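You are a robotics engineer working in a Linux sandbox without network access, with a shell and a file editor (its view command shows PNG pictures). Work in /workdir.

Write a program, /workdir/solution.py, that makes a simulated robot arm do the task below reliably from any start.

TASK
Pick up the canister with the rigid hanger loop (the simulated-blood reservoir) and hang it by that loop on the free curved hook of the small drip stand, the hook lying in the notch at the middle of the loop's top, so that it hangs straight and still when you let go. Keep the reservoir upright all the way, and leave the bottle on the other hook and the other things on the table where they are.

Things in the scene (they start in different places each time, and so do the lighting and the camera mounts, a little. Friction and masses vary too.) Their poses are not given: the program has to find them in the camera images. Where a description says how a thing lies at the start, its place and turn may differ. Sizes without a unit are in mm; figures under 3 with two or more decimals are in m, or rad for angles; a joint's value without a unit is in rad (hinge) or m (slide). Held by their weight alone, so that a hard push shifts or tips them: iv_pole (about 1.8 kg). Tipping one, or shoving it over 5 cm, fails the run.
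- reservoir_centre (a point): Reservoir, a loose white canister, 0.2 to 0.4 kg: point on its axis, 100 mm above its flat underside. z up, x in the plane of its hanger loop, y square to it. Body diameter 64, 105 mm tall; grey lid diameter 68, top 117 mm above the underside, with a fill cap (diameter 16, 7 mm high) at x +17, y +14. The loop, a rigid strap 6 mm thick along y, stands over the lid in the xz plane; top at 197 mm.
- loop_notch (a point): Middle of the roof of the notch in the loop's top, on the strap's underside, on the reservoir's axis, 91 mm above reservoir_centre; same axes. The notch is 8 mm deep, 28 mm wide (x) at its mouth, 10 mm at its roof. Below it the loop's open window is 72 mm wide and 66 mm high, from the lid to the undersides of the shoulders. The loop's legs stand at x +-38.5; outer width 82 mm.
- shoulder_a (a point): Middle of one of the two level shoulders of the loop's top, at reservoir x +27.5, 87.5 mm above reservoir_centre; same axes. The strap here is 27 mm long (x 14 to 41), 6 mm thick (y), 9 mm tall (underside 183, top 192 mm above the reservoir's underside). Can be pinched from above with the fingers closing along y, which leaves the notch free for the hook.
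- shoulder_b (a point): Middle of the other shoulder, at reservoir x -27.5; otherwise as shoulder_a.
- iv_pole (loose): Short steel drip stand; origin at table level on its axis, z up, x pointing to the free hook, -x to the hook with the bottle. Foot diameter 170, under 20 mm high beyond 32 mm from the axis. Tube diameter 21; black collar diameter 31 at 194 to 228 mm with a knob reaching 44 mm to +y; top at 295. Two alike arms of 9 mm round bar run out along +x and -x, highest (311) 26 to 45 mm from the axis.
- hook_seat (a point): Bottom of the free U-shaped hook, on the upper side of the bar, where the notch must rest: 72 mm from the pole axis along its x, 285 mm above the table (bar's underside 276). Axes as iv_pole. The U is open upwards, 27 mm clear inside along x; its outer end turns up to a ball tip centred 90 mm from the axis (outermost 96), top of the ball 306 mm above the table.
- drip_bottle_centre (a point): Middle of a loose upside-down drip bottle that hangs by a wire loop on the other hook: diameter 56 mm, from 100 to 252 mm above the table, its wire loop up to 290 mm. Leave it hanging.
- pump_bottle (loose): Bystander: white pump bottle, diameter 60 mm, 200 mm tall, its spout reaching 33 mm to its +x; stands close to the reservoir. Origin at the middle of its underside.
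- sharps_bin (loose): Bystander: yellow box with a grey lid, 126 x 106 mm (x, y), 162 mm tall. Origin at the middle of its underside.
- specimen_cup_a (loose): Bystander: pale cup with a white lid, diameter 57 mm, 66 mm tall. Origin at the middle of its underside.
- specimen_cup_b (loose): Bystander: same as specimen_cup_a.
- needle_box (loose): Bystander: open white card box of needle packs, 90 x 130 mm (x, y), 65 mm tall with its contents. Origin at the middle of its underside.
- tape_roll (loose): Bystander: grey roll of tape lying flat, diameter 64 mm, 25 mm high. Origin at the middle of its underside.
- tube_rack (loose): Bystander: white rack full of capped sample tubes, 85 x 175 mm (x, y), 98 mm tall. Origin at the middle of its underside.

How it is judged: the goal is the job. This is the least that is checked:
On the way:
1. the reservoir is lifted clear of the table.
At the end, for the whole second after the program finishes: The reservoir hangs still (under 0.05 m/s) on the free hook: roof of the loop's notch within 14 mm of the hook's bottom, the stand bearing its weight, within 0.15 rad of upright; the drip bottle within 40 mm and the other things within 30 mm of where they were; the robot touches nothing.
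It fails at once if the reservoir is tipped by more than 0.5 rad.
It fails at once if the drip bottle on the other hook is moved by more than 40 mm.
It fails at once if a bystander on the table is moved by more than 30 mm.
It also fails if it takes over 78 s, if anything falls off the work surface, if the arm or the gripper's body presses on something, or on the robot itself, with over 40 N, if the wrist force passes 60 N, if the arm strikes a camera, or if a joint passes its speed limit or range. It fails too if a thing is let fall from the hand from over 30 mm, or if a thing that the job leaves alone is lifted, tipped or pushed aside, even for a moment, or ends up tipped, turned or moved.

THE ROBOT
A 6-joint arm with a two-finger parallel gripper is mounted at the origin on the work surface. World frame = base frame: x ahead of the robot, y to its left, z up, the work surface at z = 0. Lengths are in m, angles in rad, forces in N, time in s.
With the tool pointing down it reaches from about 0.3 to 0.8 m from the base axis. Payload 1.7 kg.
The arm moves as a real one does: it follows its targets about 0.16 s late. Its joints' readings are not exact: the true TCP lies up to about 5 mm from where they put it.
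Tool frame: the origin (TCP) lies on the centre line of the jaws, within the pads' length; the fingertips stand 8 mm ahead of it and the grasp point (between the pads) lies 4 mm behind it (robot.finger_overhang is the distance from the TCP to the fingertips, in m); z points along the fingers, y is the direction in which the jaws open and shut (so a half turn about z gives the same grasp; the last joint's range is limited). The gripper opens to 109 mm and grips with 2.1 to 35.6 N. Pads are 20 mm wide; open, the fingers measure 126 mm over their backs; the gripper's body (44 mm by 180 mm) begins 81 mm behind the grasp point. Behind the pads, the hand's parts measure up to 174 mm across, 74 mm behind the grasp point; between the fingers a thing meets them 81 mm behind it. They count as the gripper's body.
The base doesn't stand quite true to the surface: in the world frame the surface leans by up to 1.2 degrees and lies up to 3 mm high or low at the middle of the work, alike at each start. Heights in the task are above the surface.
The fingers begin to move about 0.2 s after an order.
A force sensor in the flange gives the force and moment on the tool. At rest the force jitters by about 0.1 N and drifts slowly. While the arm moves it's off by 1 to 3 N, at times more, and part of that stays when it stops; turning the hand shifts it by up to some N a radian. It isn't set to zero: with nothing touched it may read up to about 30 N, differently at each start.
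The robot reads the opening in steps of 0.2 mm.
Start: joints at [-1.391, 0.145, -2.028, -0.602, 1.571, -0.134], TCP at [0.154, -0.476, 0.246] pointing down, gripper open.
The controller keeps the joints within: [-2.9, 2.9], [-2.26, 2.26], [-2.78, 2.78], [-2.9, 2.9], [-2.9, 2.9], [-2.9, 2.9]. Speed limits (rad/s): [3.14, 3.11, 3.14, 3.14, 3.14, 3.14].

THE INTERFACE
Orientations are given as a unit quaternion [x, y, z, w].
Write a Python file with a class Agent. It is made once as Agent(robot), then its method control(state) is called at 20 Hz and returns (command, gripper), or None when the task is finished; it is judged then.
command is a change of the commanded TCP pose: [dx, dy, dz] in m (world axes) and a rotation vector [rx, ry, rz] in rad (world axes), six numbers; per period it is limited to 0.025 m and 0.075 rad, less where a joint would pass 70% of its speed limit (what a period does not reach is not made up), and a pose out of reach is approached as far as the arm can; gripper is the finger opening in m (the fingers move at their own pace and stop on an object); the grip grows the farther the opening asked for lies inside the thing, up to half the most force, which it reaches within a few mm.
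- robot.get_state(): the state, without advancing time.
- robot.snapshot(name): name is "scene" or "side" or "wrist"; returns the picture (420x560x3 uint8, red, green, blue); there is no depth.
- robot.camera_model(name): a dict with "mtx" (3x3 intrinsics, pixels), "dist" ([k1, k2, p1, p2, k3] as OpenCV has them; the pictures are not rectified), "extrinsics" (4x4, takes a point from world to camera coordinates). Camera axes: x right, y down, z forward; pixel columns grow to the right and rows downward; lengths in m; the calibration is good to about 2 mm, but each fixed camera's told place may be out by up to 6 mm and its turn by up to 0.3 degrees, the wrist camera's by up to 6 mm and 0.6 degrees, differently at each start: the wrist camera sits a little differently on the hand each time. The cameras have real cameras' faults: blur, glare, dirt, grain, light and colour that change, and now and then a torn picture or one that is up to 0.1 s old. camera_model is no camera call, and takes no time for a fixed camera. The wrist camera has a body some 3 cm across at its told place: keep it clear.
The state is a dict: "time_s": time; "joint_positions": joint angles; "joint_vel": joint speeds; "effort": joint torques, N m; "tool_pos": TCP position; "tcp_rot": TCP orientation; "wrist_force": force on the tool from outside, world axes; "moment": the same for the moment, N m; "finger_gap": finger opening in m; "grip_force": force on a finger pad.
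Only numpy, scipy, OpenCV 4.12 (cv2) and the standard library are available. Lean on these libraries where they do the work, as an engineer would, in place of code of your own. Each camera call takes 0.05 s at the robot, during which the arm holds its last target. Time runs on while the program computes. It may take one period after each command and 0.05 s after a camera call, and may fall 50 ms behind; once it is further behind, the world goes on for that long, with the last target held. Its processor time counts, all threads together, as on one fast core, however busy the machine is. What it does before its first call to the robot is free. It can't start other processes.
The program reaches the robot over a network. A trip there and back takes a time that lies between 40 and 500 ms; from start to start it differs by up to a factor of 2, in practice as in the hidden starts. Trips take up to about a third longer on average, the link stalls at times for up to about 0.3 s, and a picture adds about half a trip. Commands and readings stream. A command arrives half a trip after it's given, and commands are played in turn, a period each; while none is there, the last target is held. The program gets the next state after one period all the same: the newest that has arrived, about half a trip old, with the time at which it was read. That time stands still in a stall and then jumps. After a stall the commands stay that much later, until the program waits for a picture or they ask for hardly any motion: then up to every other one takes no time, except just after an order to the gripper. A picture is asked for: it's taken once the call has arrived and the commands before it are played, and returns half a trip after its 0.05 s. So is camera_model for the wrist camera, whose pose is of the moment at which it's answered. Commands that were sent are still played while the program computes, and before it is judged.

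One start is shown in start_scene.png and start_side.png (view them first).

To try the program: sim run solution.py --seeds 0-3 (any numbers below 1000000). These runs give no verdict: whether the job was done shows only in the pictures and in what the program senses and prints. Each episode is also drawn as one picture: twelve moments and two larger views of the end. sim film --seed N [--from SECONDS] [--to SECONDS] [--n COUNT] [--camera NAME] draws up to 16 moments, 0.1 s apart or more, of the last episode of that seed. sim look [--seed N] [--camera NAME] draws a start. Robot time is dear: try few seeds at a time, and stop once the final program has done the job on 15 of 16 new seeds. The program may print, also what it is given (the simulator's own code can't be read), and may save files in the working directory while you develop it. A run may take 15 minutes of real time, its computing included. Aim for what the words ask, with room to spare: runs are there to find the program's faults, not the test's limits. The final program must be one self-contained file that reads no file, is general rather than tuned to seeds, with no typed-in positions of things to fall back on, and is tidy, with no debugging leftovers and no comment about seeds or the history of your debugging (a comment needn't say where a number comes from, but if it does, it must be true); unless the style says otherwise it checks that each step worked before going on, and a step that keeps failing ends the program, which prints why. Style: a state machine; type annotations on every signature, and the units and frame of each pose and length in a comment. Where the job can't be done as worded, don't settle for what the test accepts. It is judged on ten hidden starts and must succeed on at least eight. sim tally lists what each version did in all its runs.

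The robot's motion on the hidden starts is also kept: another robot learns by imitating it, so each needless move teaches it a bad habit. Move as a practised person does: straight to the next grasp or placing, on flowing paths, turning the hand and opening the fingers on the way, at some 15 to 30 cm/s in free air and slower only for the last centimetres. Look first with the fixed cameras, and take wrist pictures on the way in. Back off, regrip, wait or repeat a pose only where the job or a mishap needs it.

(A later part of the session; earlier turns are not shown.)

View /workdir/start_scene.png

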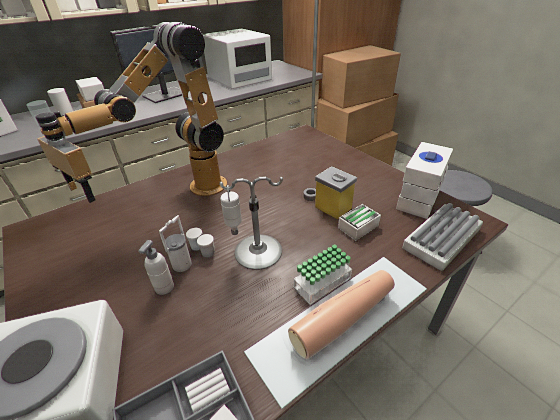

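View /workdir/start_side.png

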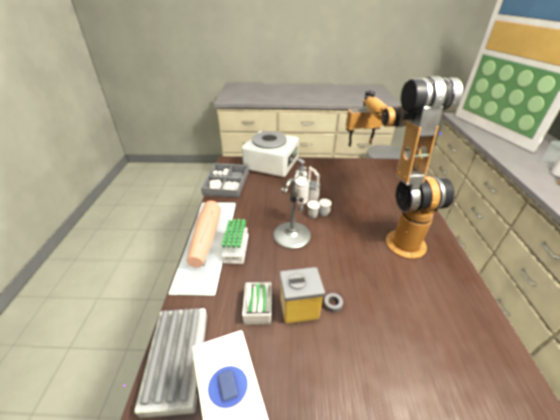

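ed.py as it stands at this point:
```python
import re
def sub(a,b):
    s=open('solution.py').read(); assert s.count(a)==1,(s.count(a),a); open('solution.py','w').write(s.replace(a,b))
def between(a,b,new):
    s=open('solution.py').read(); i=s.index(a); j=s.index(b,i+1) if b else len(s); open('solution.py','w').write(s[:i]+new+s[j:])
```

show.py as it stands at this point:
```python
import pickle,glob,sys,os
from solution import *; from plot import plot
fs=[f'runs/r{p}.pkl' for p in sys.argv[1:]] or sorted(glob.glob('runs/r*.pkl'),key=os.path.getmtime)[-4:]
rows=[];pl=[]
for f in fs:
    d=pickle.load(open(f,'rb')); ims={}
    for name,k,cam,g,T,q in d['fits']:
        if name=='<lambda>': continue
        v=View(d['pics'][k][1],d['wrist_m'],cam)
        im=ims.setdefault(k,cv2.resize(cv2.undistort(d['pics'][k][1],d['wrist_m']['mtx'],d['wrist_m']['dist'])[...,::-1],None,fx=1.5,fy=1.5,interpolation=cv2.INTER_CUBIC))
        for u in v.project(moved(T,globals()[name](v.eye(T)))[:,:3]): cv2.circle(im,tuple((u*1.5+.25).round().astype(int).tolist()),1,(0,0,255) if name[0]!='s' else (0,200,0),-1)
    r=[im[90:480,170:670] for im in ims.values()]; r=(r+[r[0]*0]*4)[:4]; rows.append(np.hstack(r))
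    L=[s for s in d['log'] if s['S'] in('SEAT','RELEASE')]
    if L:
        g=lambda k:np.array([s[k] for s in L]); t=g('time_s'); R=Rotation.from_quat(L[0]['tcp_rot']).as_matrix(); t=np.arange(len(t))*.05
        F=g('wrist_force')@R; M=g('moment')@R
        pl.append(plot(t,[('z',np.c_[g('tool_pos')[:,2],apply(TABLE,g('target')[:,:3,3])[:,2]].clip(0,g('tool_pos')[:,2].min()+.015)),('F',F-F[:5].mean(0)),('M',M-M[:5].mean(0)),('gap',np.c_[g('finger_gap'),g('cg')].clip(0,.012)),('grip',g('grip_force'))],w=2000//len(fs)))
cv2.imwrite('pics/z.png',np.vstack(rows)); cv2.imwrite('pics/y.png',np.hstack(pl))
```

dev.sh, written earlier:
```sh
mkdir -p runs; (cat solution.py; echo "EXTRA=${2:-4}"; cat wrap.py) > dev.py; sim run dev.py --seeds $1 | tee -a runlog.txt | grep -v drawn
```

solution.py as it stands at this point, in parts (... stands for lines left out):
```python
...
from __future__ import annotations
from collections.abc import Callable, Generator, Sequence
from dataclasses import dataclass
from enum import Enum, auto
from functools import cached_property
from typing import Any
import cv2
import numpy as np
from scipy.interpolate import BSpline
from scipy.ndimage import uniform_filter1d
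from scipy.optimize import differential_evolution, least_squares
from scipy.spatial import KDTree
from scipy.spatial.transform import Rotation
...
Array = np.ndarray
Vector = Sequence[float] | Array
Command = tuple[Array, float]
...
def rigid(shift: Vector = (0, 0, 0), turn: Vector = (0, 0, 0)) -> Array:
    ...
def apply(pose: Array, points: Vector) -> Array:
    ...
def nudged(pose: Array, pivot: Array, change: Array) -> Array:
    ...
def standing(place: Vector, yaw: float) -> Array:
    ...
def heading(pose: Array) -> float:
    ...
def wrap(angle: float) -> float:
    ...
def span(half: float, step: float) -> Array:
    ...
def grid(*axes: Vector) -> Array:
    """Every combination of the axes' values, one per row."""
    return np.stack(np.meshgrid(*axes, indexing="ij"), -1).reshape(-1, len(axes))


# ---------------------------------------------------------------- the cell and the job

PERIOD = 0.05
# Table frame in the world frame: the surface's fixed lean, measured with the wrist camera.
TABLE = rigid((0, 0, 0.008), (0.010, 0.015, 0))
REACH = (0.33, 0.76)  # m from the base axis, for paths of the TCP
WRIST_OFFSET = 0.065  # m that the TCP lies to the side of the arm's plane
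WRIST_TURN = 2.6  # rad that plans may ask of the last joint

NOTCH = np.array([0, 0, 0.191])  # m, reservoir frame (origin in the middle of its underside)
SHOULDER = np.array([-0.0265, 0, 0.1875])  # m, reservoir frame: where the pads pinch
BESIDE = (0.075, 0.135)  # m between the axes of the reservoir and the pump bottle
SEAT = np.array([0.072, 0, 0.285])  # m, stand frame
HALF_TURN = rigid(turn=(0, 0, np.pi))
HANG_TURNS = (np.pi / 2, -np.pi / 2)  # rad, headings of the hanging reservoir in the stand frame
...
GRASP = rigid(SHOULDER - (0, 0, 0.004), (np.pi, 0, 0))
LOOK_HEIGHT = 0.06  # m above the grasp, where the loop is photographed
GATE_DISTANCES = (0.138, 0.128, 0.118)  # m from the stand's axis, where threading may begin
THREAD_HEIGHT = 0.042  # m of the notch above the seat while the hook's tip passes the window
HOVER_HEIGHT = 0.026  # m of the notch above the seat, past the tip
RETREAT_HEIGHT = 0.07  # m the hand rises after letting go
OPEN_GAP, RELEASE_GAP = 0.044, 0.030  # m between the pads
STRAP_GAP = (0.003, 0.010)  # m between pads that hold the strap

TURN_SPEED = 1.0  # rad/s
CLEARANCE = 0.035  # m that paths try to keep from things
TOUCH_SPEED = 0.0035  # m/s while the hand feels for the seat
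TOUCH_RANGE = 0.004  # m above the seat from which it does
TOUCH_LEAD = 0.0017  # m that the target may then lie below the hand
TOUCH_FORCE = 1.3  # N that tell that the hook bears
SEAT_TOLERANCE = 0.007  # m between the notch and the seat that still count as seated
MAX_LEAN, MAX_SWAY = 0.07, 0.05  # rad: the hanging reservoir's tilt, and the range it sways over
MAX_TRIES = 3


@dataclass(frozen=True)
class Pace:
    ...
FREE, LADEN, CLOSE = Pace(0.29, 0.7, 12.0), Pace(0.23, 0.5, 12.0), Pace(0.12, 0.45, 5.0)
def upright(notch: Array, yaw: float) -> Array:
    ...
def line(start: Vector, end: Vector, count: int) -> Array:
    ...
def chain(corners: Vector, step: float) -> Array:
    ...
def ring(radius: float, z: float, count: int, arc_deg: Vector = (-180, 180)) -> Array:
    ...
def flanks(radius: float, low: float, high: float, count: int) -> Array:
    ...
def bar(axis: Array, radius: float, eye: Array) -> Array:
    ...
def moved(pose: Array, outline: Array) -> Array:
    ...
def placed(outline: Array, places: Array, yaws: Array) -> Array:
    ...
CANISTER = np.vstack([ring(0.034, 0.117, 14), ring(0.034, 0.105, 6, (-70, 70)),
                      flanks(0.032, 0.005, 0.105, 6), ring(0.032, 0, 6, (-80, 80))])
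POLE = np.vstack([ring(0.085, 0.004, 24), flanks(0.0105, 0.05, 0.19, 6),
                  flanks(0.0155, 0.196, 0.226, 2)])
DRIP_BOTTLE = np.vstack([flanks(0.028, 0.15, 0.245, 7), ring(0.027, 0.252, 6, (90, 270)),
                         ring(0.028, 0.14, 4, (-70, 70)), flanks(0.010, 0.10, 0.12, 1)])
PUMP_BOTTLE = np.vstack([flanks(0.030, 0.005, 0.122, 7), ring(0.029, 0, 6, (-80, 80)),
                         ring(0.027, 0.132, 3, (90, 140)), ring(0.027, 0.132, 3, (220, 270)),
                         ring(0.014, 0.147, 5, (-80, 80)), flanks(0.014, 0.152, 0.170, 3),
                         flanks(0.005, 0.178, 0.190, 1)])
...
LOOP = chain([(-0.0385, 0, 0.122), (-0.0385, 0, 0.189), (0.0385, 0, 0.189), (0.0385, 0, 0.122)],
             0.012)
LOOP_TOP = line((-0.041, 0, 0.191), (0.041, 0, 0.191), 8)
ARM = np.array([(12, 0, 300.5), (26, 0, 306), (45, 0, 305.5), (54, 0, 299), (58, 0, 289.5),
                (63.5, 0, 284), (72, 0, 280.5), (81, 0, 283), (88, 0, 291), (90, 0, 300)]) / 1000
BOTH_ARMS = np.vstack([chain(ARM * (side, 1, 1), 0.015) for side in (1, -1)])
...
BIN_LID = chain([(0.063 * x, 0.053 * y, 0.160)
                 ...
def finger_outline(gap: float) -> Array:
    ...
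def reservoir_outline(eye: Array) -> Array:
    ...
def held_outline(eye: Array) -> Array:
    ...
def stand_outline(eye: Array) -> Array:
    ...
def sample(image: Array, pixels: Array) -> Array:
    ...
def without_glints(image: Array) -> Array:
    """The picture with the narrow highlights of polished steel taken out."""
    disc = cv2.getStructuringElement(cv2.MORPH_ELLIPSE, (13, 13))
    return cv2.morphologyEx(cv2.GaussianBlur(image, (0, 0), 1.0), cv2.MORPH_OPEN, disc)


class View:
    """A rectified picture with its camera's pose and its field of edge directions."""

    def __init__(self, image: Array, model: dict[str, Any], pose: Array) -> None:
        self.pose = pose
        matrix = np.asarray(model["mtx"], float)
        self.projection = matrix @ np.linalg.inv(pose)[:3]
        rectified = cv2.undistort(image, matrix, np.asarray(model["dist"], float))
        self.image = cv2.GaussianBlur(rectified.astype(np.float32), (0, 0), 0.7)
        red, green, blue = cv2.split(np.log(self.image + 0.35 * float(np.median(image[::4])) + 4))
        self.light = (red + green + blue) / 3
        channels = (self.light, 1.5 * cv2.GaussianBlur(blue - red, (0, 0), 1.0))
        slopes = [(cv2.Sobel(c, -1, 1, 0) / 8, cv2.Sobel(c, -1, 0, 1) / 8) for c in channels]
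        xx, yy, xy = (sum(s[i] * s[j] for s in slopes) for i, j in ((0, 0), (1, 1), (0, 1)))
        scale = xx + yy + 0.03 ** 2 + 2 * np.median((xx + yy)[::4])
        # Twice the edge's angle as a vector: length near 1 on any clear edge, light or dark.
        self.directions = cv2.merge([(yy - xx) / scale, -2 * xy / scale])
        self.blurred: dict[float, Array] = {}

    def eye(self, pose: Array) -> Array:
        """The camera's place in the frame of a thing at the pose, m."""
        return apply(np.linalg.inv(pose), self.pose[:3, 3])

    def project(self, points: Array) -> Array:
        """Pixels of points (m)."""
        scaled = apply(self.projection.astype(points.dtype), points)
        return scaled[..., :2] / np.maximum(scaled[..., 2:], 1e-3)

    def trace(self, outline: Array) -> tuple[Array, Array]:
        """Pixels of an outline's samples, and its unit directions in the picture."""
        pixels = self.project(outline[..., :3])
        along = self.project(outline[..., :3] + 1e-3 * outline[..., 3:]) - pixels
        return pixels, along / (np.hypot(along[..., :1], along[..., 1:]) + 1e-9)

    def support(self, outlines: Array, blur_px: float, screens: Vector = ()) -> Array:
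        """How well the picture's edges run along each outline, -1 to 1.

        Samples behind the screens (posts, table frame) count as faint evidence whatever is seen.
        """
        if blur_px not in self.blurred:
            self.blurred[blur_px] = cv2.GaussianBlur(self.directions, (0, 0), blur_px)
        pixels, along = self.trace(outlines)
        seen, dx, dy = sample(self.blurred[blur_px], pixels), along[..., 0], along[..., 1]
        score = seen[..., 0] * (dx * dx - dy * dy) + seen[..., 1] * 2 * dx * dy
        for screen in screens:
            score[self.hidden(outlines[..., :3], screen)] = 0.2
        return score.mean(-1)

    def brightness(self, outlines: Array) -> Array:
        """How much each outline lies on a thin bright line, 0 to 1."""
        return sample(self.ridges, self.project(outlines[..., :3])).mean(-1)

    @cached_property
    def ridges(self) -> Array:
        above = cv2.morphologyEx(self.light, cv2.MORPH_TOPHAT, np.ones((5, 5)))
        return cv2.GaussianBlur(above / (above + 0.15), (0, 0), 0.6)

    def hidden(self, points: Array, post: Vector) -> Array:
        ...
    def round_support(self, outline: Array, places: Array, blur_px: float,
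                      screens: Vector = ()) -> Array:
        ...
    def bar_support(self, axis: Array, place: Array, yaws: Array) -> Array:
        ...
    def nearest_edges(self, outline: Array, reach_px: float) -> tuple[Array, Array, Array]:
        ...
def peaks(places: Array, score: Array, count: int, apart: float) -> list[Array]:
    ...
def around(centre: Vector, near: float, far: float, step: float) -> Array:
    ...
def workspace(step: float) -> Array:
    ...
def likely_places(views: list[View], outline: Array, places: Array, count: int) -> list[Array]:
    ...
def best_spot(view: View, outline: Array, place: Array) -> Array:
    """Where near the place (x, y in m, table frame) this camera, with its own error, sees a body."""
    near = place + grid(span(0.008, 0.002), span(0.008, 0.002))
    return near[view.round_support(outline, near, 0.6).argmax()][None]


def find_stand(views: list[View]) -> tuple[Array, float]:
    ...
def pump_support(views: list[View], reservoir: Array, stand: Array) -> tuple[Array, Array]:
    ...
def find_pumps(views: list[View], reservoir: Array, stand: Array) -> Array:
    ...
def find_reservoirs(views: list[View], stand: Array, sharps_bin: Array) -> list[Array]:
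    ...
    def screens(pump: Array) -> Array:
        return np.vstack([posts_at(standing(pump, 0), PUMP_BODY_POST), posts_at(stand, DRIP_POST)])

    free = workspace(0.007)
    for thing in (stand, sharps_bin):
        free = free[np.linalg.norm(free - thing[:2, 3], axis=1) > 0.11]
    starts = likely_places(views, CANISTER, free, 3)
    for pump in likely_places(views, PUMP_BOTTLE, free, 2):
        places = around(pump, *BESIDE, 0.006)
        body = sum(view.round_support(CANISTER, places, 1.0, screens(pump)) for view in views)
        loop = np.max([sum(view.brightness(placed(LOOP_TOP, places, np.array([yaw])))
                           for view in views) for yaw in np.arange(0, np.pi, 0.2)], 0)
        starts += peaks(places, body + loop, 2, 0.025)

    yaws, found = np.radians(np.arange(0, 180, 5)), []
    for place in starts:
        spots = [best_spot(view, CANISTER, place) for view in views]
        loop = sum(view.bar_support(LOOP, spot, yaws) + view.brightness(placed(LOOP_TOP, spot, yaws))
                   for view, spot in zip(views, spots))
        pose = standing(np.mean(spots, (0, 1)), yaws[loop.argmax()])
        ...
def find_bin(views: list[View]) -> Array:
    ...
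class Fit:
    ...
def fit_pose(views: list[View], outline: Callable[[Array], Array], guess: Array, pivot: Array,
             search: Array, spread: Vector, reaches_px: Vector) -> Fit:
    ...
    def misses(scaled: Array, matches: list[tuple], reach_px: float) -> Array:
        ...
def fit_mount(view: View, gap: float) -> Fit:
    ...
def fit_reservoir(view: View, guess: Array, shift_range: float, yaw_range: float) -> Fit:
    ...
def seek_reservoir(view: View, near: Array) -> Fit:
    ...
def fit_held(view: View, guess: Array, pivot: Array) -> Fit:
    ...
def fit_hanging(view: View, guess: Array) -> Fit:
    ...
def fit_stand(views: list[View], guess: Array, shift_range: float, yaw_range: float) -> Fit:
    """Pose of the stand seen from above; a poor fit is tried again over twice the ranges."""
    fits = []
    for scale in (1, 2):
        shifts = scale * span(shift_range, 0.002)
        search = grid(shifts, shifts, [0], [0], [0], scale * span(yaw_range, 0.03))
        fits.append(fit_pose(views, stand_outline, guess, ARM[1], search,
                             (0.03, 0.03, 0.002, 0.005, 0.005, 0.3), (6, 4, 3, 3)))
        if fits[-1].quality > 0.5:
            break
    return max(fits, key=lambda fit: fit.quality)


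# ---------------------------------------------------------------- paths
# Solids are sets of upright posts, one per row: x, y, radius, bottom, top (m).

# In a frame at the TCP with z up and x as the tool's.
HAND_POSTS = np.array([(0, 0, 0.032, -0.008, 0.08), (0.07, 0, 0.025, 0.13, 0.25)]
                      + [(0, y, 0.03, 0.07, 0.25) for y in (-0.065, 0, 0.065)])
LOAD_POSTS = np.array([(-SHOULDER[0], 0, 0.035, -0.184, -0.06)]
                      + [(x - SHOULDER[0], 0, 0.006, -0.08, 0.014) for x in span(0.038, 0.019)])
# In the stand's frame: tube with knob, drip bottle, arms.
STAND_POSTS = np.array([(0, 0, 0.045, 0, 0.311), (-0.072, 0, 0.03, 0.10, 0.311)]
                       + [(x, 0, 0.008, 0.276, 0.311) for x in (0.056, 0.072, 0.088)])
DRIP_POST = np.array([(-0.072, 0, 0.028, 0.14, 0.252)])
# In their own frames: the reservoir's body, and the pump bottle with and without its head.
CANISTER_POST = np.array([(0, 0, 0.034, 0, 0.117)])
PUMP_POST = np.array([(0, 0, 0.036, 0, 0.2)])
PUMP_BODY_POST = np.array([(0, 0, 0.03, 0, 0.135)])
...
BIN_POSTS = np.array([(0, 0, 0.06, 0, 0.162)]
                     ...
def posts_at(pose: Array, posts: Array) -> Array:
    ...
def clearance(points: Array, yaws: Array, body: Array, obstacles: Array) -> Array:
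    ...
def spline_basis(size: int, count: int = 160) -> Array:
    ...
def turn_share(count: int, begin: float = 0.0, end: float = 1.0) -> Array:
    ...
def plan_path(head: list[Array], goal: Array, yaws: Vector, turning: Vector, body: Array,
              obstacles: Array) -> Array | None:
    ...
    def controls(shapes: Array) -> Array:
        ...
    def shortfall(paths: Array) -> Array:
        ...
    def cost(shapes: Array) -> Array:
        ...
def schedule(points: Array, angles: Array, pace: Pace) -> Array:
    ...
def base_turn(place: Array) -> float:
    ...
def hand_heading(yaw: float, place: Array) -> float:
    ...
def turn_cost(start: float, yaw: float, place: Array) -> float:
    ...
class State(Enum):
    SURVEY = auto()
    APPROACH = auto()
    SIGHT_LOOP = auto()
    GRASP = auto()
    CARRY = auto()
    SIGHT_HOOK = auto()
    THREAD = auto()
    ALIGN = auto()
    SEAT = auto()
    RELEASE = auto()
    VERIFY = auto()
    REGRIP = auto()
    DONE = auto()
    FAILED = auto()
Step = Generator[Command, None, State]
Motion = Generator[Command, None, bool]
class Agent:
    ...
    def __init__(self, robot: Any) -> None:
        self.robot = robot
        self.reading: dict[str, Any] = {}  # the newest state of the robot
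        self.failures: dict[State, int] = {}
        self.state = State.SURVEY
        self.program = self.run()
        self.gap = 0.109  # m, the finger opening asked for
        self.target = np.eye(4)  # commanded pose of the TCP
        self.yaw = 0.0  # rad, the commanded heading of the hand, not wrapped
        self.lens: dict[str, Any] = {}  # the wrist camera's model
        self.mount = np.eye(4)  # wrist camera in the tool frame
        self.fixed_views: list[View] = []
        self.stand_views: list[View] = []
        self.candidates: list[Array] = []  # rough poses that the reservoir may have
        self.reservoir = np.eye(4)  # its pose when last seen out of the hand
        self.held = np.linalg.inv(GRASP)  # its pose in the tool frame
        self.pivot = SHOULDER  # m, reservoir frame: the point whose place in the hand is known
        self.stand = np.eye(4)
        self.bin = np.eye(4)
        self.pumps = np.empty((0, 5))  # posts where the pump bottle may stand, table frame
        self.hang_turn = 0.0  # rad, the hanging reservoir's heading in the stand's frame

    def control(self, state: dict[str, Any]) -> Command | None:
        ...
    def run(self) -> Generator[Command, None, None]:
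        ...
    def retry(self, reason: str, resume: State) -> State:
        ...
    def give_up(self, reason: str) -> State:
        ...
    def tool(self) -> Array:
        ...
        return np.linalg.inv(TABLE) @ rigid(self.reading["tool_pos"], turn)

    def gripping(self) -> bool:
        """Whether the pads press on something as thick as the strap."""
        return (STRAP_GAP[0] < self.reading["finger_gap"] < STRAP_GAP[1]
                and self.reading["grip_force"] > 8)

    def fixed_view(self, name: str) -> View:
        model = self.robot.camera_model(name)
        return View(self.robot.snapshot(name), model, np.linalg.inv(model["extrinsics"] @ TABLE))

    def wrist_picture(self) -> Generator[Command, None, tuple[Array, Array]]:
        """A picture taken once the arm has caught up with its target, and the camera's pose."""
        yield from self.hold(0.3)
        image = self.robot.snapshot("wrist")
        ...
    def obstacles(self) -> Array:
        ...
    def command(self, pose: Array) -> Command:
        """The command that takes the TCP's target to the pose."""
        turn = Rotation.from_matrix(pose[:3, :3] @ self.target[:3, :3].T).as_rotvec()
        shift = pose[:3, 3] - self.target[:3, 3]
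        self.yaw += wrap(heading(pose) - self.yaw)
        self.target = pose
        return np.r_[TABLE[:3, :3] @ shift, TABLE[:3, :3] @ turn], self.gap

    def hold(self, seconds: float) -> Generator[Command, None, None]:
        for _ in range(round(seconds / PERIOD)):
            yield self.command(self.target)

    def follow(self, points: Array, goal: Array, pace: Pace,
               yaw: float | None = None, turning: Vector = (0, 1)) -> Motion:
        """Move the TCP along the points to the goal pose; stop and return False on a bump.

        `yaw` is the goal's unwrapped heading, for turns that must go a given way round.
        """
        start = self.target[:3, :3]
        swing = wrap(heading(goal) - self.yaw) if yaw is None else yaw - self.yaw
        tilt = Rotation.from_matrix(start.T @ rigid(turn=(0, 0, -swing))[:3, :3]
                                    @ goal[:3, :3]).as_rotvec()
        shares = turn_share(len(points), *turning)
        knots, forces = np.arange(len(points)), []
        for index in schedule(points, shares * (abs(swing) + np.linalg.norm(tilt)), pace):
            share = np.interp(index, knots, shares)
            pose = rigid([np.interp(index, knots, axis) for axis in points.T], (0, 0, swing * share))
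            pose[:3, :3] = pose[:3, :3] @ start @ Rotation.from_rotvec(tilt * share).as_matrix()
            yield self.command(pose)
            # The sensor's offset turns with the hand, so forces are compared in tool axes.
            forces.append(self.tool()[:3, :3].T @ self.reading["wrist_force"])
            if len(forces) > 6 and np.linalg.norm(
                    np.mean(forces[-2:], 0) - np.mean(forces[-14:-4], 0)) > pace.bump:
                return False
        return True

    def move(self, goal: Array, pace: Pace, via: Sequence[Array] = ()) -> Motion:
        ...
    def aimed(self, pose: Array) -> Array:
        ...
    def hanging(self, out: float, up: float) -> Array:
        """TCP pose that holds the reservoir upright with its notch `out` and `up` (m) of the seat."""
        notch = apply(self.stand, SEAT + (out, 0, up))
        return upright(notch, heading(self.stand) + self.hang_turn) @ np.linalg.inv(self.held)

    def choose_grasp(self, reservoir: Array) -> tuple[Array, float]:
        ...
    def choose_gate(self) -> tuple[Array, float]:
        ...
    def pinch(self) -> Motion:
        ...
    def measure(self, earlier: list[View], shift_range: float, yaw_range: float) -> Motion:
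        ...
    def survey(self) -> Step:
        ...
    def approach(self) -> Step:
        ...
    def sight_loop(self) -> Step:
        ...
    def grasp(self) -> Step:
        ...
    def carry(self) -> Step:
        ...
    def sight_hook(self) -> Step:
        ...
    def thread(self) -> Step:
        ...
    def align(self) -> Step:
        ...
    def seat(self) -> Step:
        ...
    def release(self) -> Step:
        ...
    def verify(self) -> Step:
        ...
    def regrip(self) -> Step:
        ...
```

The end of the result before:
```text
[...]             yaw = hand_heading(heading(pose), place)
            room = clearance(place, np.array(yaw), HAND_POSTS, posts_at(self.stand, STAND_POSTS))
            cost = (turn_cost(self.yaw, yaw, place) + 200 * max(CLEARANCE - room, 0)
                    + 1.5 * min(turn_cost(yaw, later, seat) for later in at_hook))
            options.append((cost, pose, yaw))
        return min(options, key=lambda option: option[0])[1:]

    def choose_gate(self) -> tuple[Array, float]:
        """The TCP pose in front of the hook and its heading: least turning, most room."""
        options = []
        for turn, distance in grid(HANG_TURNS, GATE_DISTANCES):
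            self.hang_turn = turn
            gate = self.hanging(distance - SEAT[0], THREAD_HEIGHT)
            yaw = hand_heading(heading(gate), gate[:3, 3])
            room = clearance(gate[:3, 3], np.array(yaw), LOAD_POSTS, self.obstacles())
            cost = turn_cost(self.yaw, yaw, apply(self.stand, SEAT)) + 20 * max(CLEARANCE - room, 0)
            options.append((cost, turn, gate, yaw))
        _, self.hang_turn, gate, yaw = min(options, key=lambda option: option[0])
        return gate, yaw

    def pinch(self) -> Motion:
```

```bash
cd /workdir; python3 - <<'E'
from ed import *
sub("(0.03, 0.03, 0.002, 0.005, 0.005, 0.3)","(0.03, 0.03, 0.0007, 0.005, 0.005, 0.3)")
sub("SEAT_TOLERANCE = 0.007","SEAT_TOLERANCE = 0.008")
sub('"""Where near the place (x, y in m, table frame) this camera, with its own error, sees a body."""','"""Where this camera, with its own error, sees a body near the place (m, table frame)."""')
sub('''        loop = sum(view.bar_support(LOOP, spot, yaws) + view.brightness(placed(LOOP_TOP, spot, yaws))
''','''        loop = sum(view.bar_support(LOOP, spot, yaws)
                   + view.brightness(placed(LOOP_TOP, spot, yaws))
''')
sub('''            pose = rigid([np.interp(index, knots, axis) for axis in points.T], (0, 0, swing * share))
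''','''            point = [np.interp(index, knots, axis) for axis in points.T]
            pose = rigid(point, (0, 0, swing * share))
''')
sub('"""TCP pose that holds the reservoir upright with its notch `out` and `up` (m) of the seat."""','"""TCP pose that holds the reservoir upright, its notch `out` and `up` (m) from the seat."""'.replace("that holds","holding"))
sub("PERIOD = 0.05\n","PERIOD = 0.05  # s\n")
sub("# In the stand's frame: tube with knob, drip bottle, arms.","# In the stand's frame: tube with knob, drip bottle and free hook; then the bottle's body alone.")
sub("# In a frame at the TCP with z up and x as the tool's.","# In a frame at the TCP with z up and x as the tool's: the hand, and the reservoir held in it.")
sub("        self.stand = np.eye(4)\n        self.bin = np.eye(4)\n","        self.stand = np.eye(4)  # pose of the drip stand\n        self.bin = np.eye(4)  # pose of the sharps bin\n")
sub("    def ridges(self) -> Array:\n",'    def ridges(self) -> Array:\n        """How much brighter each pixel is than its close surroundings, 0 to 1."""\n')
sub("    def fixed_view(self, name: str) -> View:\n",'    def fixed_view(self, name: str) -> View:\n        """A new picture from a fixed camera."""\n')
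sub("    def hold(self, seconds: float) -> Generator[Command, None, None]:\n",'    def hold(self, seconds: float) -> Generator[Command, None, None]:\n        """Keep the target where it is."""\n')
E
awk 'length>100{print FNR}' solution.py; grep -n "print(" solution.py; OPENBLAS_NUM_THREADS=1 python3 t8.py -8 2>&1 | grep "stand q"; md5sum solution.py; sim run solution.py --seeds 5000-5007
```

```text
787:            print(f"{self.state.name}: {reason}; trying again")
792:        print(f"Stopped in {self.state.name}: {reason}")
1085:        print(f"The reservoir hangs on the hook: {report}")
   stand q 0.62/0.62 max err [0.1  0.45 0.08 0.14 0.19 0.39] wrong q [0.63 0.44 0.63]
   stand q 0.56/0.65 max err [3.3  0.76 0.05 0.05 0.11 0.52] wrong q [0.67 0.44 0.66]
   stand q 0.53/0.57 max err [0.23 0.45 0.44 0.04 0.37 0.13] wrong q [0.55 0.39 0.55]
   stand q 0.57/0.57 max err [1.   0.52 0.54 0.7  0.19 0.29] wrong q [0.63 0.38 0.62]
   stand q 0.62/0.56 max err [1.84 2.51 0.52 1.77 0.58 0.72] wrong q [0.65 0.45 0.66]
   stand q 0.64/0.61 max err [0.37 0.02 0.55 0.03 0.06 0.18] wrong q [0.64 0.47 0.64]
   stand q 0.62/0.57 max err [0.87 0.3  1.26 0.06 0.04 0.1 ] wrong q [0.6  0.49 0.61]
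   stand q 0.55/0.56 max err [2.45 2.63 0.63 3.01 1.44 0.47] wrong q [0.62 0.44 0.62]
f8113be9c0fdc7568e740a9ce6907f19  solution.py
seed 5000: ran (18.49 s, 1.12 s of it while the program computed)
  peaks (forces smoothed over 0.04 s; joint_speed as a share of its limit): {'wrist_N': 4.6, 'joint_speed': 0.29}
  printed:
    The reservoir hangs on the hook: notch 0.5 mm from the seat, lean 0.010 rad, sway 0.008 rad
seed 5001: ran (17.97 s, 1.2 s of it while the program computed)
  peaks (forces smoothed over 0.04 s; joint_speed as a share of its limit): {'wrist_N': 4.41, 'joint_speed': 0.22}
  printed:
    VERIFY: the reservoir is not to be seen on the hook; trying again
    VERIFY: the reservoir is not to be seen on the hook; trying again
    Stopped in VERIFY: the reservoir is not to be seen on the hook
seed 5002: ran (16.34 s, 0.95 s of it while the program computed)
  peaks (forces smoothed over 0.04 s; joint_speed as a share of its limit): {'wrist_N': 4.79, 'joint_speed': 0.2}
  printed:
    The reservoir hangs on the hook: notch 1.6 mm from the seat, lean 0.012 rad, sway 0.003 rad
seed 5003: ran (20.67 s, 0.99 s of it while the program computed)
  peaks (forces smoothed over 0.04 s; joint_speed as a share of its limit): {'wrist_N': 5.23, 'joint_speed': 0.28}
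  printed:
    The reservoir hangs on the hook: notch 1.2 mm from the seat, lean 0.011 rad, sway 0.016 rad
seed 5004: ran (14.52 s, 0.9 s of it while the program computed)
  peaks (forces smoothed over 0.04 s; joint_speed as a share of its limit): {'wrist_N': 3.64, 'joint_speed': 0.33}
  printed:
    The reservoir hangs on the hook: notch 3.1 mm from the seat, lean 0.007 rad, sway 0.009 rad
seed 5005: ran (18.19 s, 0.91 s of it while the program computed)
  peaks (forces smoothed over 0.04 s; joint_speed as a share of its limit): {'wrist_N': 5.02, 'joint_speed': 0.31}
  printed:
    The reservoir hangs on the hook: notch 1.0 mm from the seat, lean 0.018 rad, sway 0.011 rad
seed 5006: ran (16.02 s, 0.9 s of it while the program computed)
  peaks (forces smoothed over 0.04 s; joint_speed as a share of its limit): {'wrist_N': 4.78, 'joint_speed': 0.34}
  printed:
    The reservoir hangs on the hook: notch 2.2 mm from the seat, lean 0.017 rad, sway 0.028 rad
seed 5007: ran (18.83 s, 0.94 s of it while the program computed)
  peaks (forces smoothed over 0.04 s; joint_speed as a share of its limit): {'wrist_N': 4.83, 'joint_speed': 0.29}
  printed:
    The reservoir hangs on the hook: notch 2.8 mm from the seat, lean 0.013 rad, sway 0.009 rad
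seed 5000 drawn, picture: /workdir/pics/film_77_5000.png
seed 5001 drawn, picture: /workdir/pics/film_77_5001.png
seed 5002 drawn, picture: /workdir/pics/film_77_5002.png
seed 5003 drawn, picture: /workdir/pics/film_77_5003.png
seed 5004 drawn, picture: /workdir/pics/film_77_5004.png
seed 5005 drawn, picture: /workdir/pics/film_77_5005.png
seed 5006 drawn, picture: /workdir/pics/film_77_5006.png
seed 5007 drawn, picture: /workdir/pics/film_77_5007.png
8 run
```

View /workdir/pics/film_77_5001.png

```bash
cd /workdir; wc -l solution.py; grep -o "def [a-z_]*" solution.py | sort | uniq -d; bash dev.sh 5001; python3 show.py $(grep pid runlog.txt | tail -1 | awk '{print $2}')
```

View /workdir/pics/z.png

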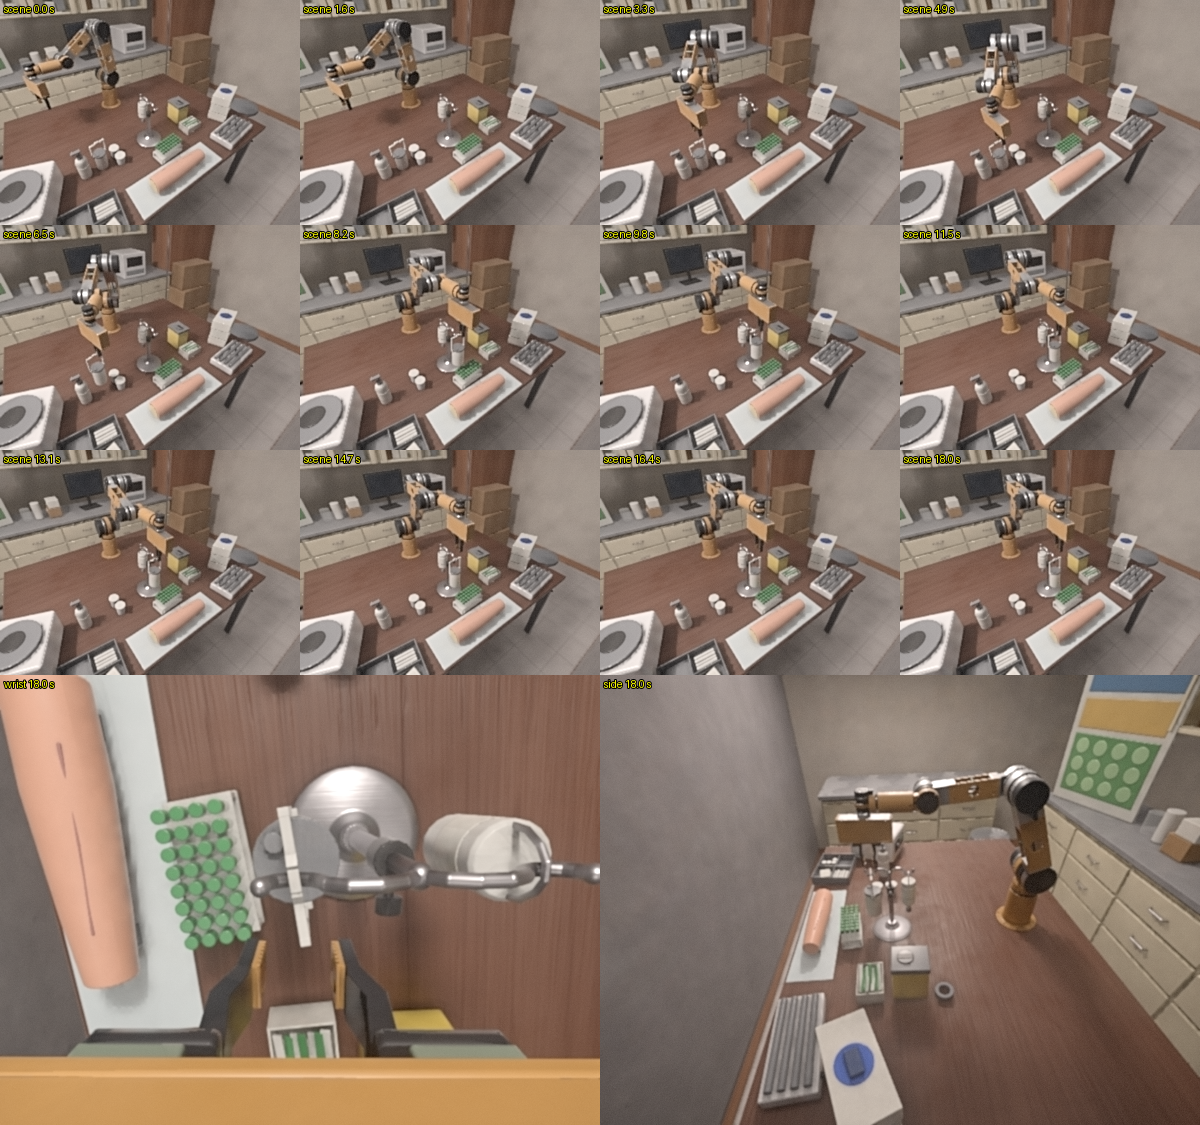

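```text
1095 solution.py
def __init__
seed 5001: ran (30.15 s, 1.5 s of it while the program computed)
  peaks (forces smoothed over 0.04 s; joint_speed as a share of its limit): {'wrist_N': 3.9, 'joint_speed': 0.22}
  printed:
      fit <lambda>          q 0.95 d [-1.   4.7  2.2] [-0.002  0.007  0.005] 0.04s
      fit reservoir_outline q 0.95 d [-3.3  0.1 -1.6] [-0.001  0.012  0.019] 0.04s
      fit held_outline      q 0.84 d [-0.5  0.  -0. ] [-0.007  0.008 -0.   ] 0.03s
      fit stand_outline     q 0.49 d [-3.6  3.8 -0.3] [-0.    -0.004 -0.092] 0.13s
      fit stand_outline     q 0.49 d [-3.6  3.8 -0.3] [-0.    -0.004 -0.092] 0.14s
      fit held_outline      q 0.80 d [-0.   0.2  0.1] [ 0.009 -0.003 -0.004] 0.02s
      fit stand_outline     q 0.48 d [-0.5  0.3 -0.6] [-0.002 -0.004  0.003] 0.07s
      fit stand_outline     q 0.48 d [-0.5  0.3 -0.6] [-0.002 -0.004  0.003] 0.06s
      touch 1.3
      fit reservoir_outline q 0.60 d [ 0.   2.2 -2.4] [0.092 0.103 0.161] 0.06s
      fit reservoir_outline q 0.53 d [-1.1 -1.6 -1.9] [ 0.037 -0.023  0.049] 0.06s
      fit reservoir_outline q 0.60 d [ 0.1  2.1 -3.4] [0.091 0.108 0.161] 0.06s
    VERIFY: notch 2.8 mm from the seat, lean 0.140 rad, sway 0.144 rad; trying again
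      fit held_outline      q 0.76 d [-0.3  0.1  0.1] [0.002 0.005 0.003] 0.03s
      fit stand_outline     q 0.52 d [ 0.1 -0.1 -0.9] [0.002 0.001 0.018] 0.06s
      touch 0.7
      fit reservoir_outline q 0.58 d [ 0.4  1.9 -1. ] [0.069 0.092 0.111] 0.06s
      fit reservoir_outline q 0.79 d [0.3 2.1 1.3] [-0.003  0.002  0.112] 0.06s
      fit reservoir_outline q 0.85 d [0.4 2.  1. ] [0.006 0.    0.11 ] 0.06s
    VERIFY: notch 2.1 mm from the seat, lean 0.115 rad, sway 0.116 rad; trying again
      fit held_outline      q 0.75 d [-0.8  0.   0. ] [ 0.002  0.004 -0.005] 0.02s
      fit stand_outline     q 0.54 d [ 2.2 -1.2  0.1] [0.005 0.006 0.026] 0.05s
      touch 3.2
      fit reservoir_outline q 0.89 d [0.1 0.2 2.8] [ 0.    -0.004  0.006] 0.05s
      fit reservoir_outline q 0.87 d [0.1 0.2 2.7] [ 0.    -0.005  0.005] 0.06s
      fit reservoir_outline q 0.89 d [0.1 0.1 1.6] [-0.001 -0.005  0.004] 0.06s
    The reservoir hangs on the hook: notch 2.4 mm from the seat, lean 0.005 rad, sway 0.002 rad
    SURVEY 0.0 APPROACH 0.0 SIGHT_LOOP 3.3 GRASP 3.7 CARRY 5.5 SIGHT_HOOK 8.3 THREAD 8.6 ALIGN 10.1 SEAT 10.4 RELEASE 12.8 VERIFY 14.0 REGRIP 14.2 ALIGN 16.9 SEAT 17.2 RELEASE 20.2 VERIFY 21.6 REGRIP 21.9 ALIGN 24.4 SEAT 24.8 RELEASE 26.7 VERIFY 27.9 DONE 28.2
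    pid 12687
1 run
```

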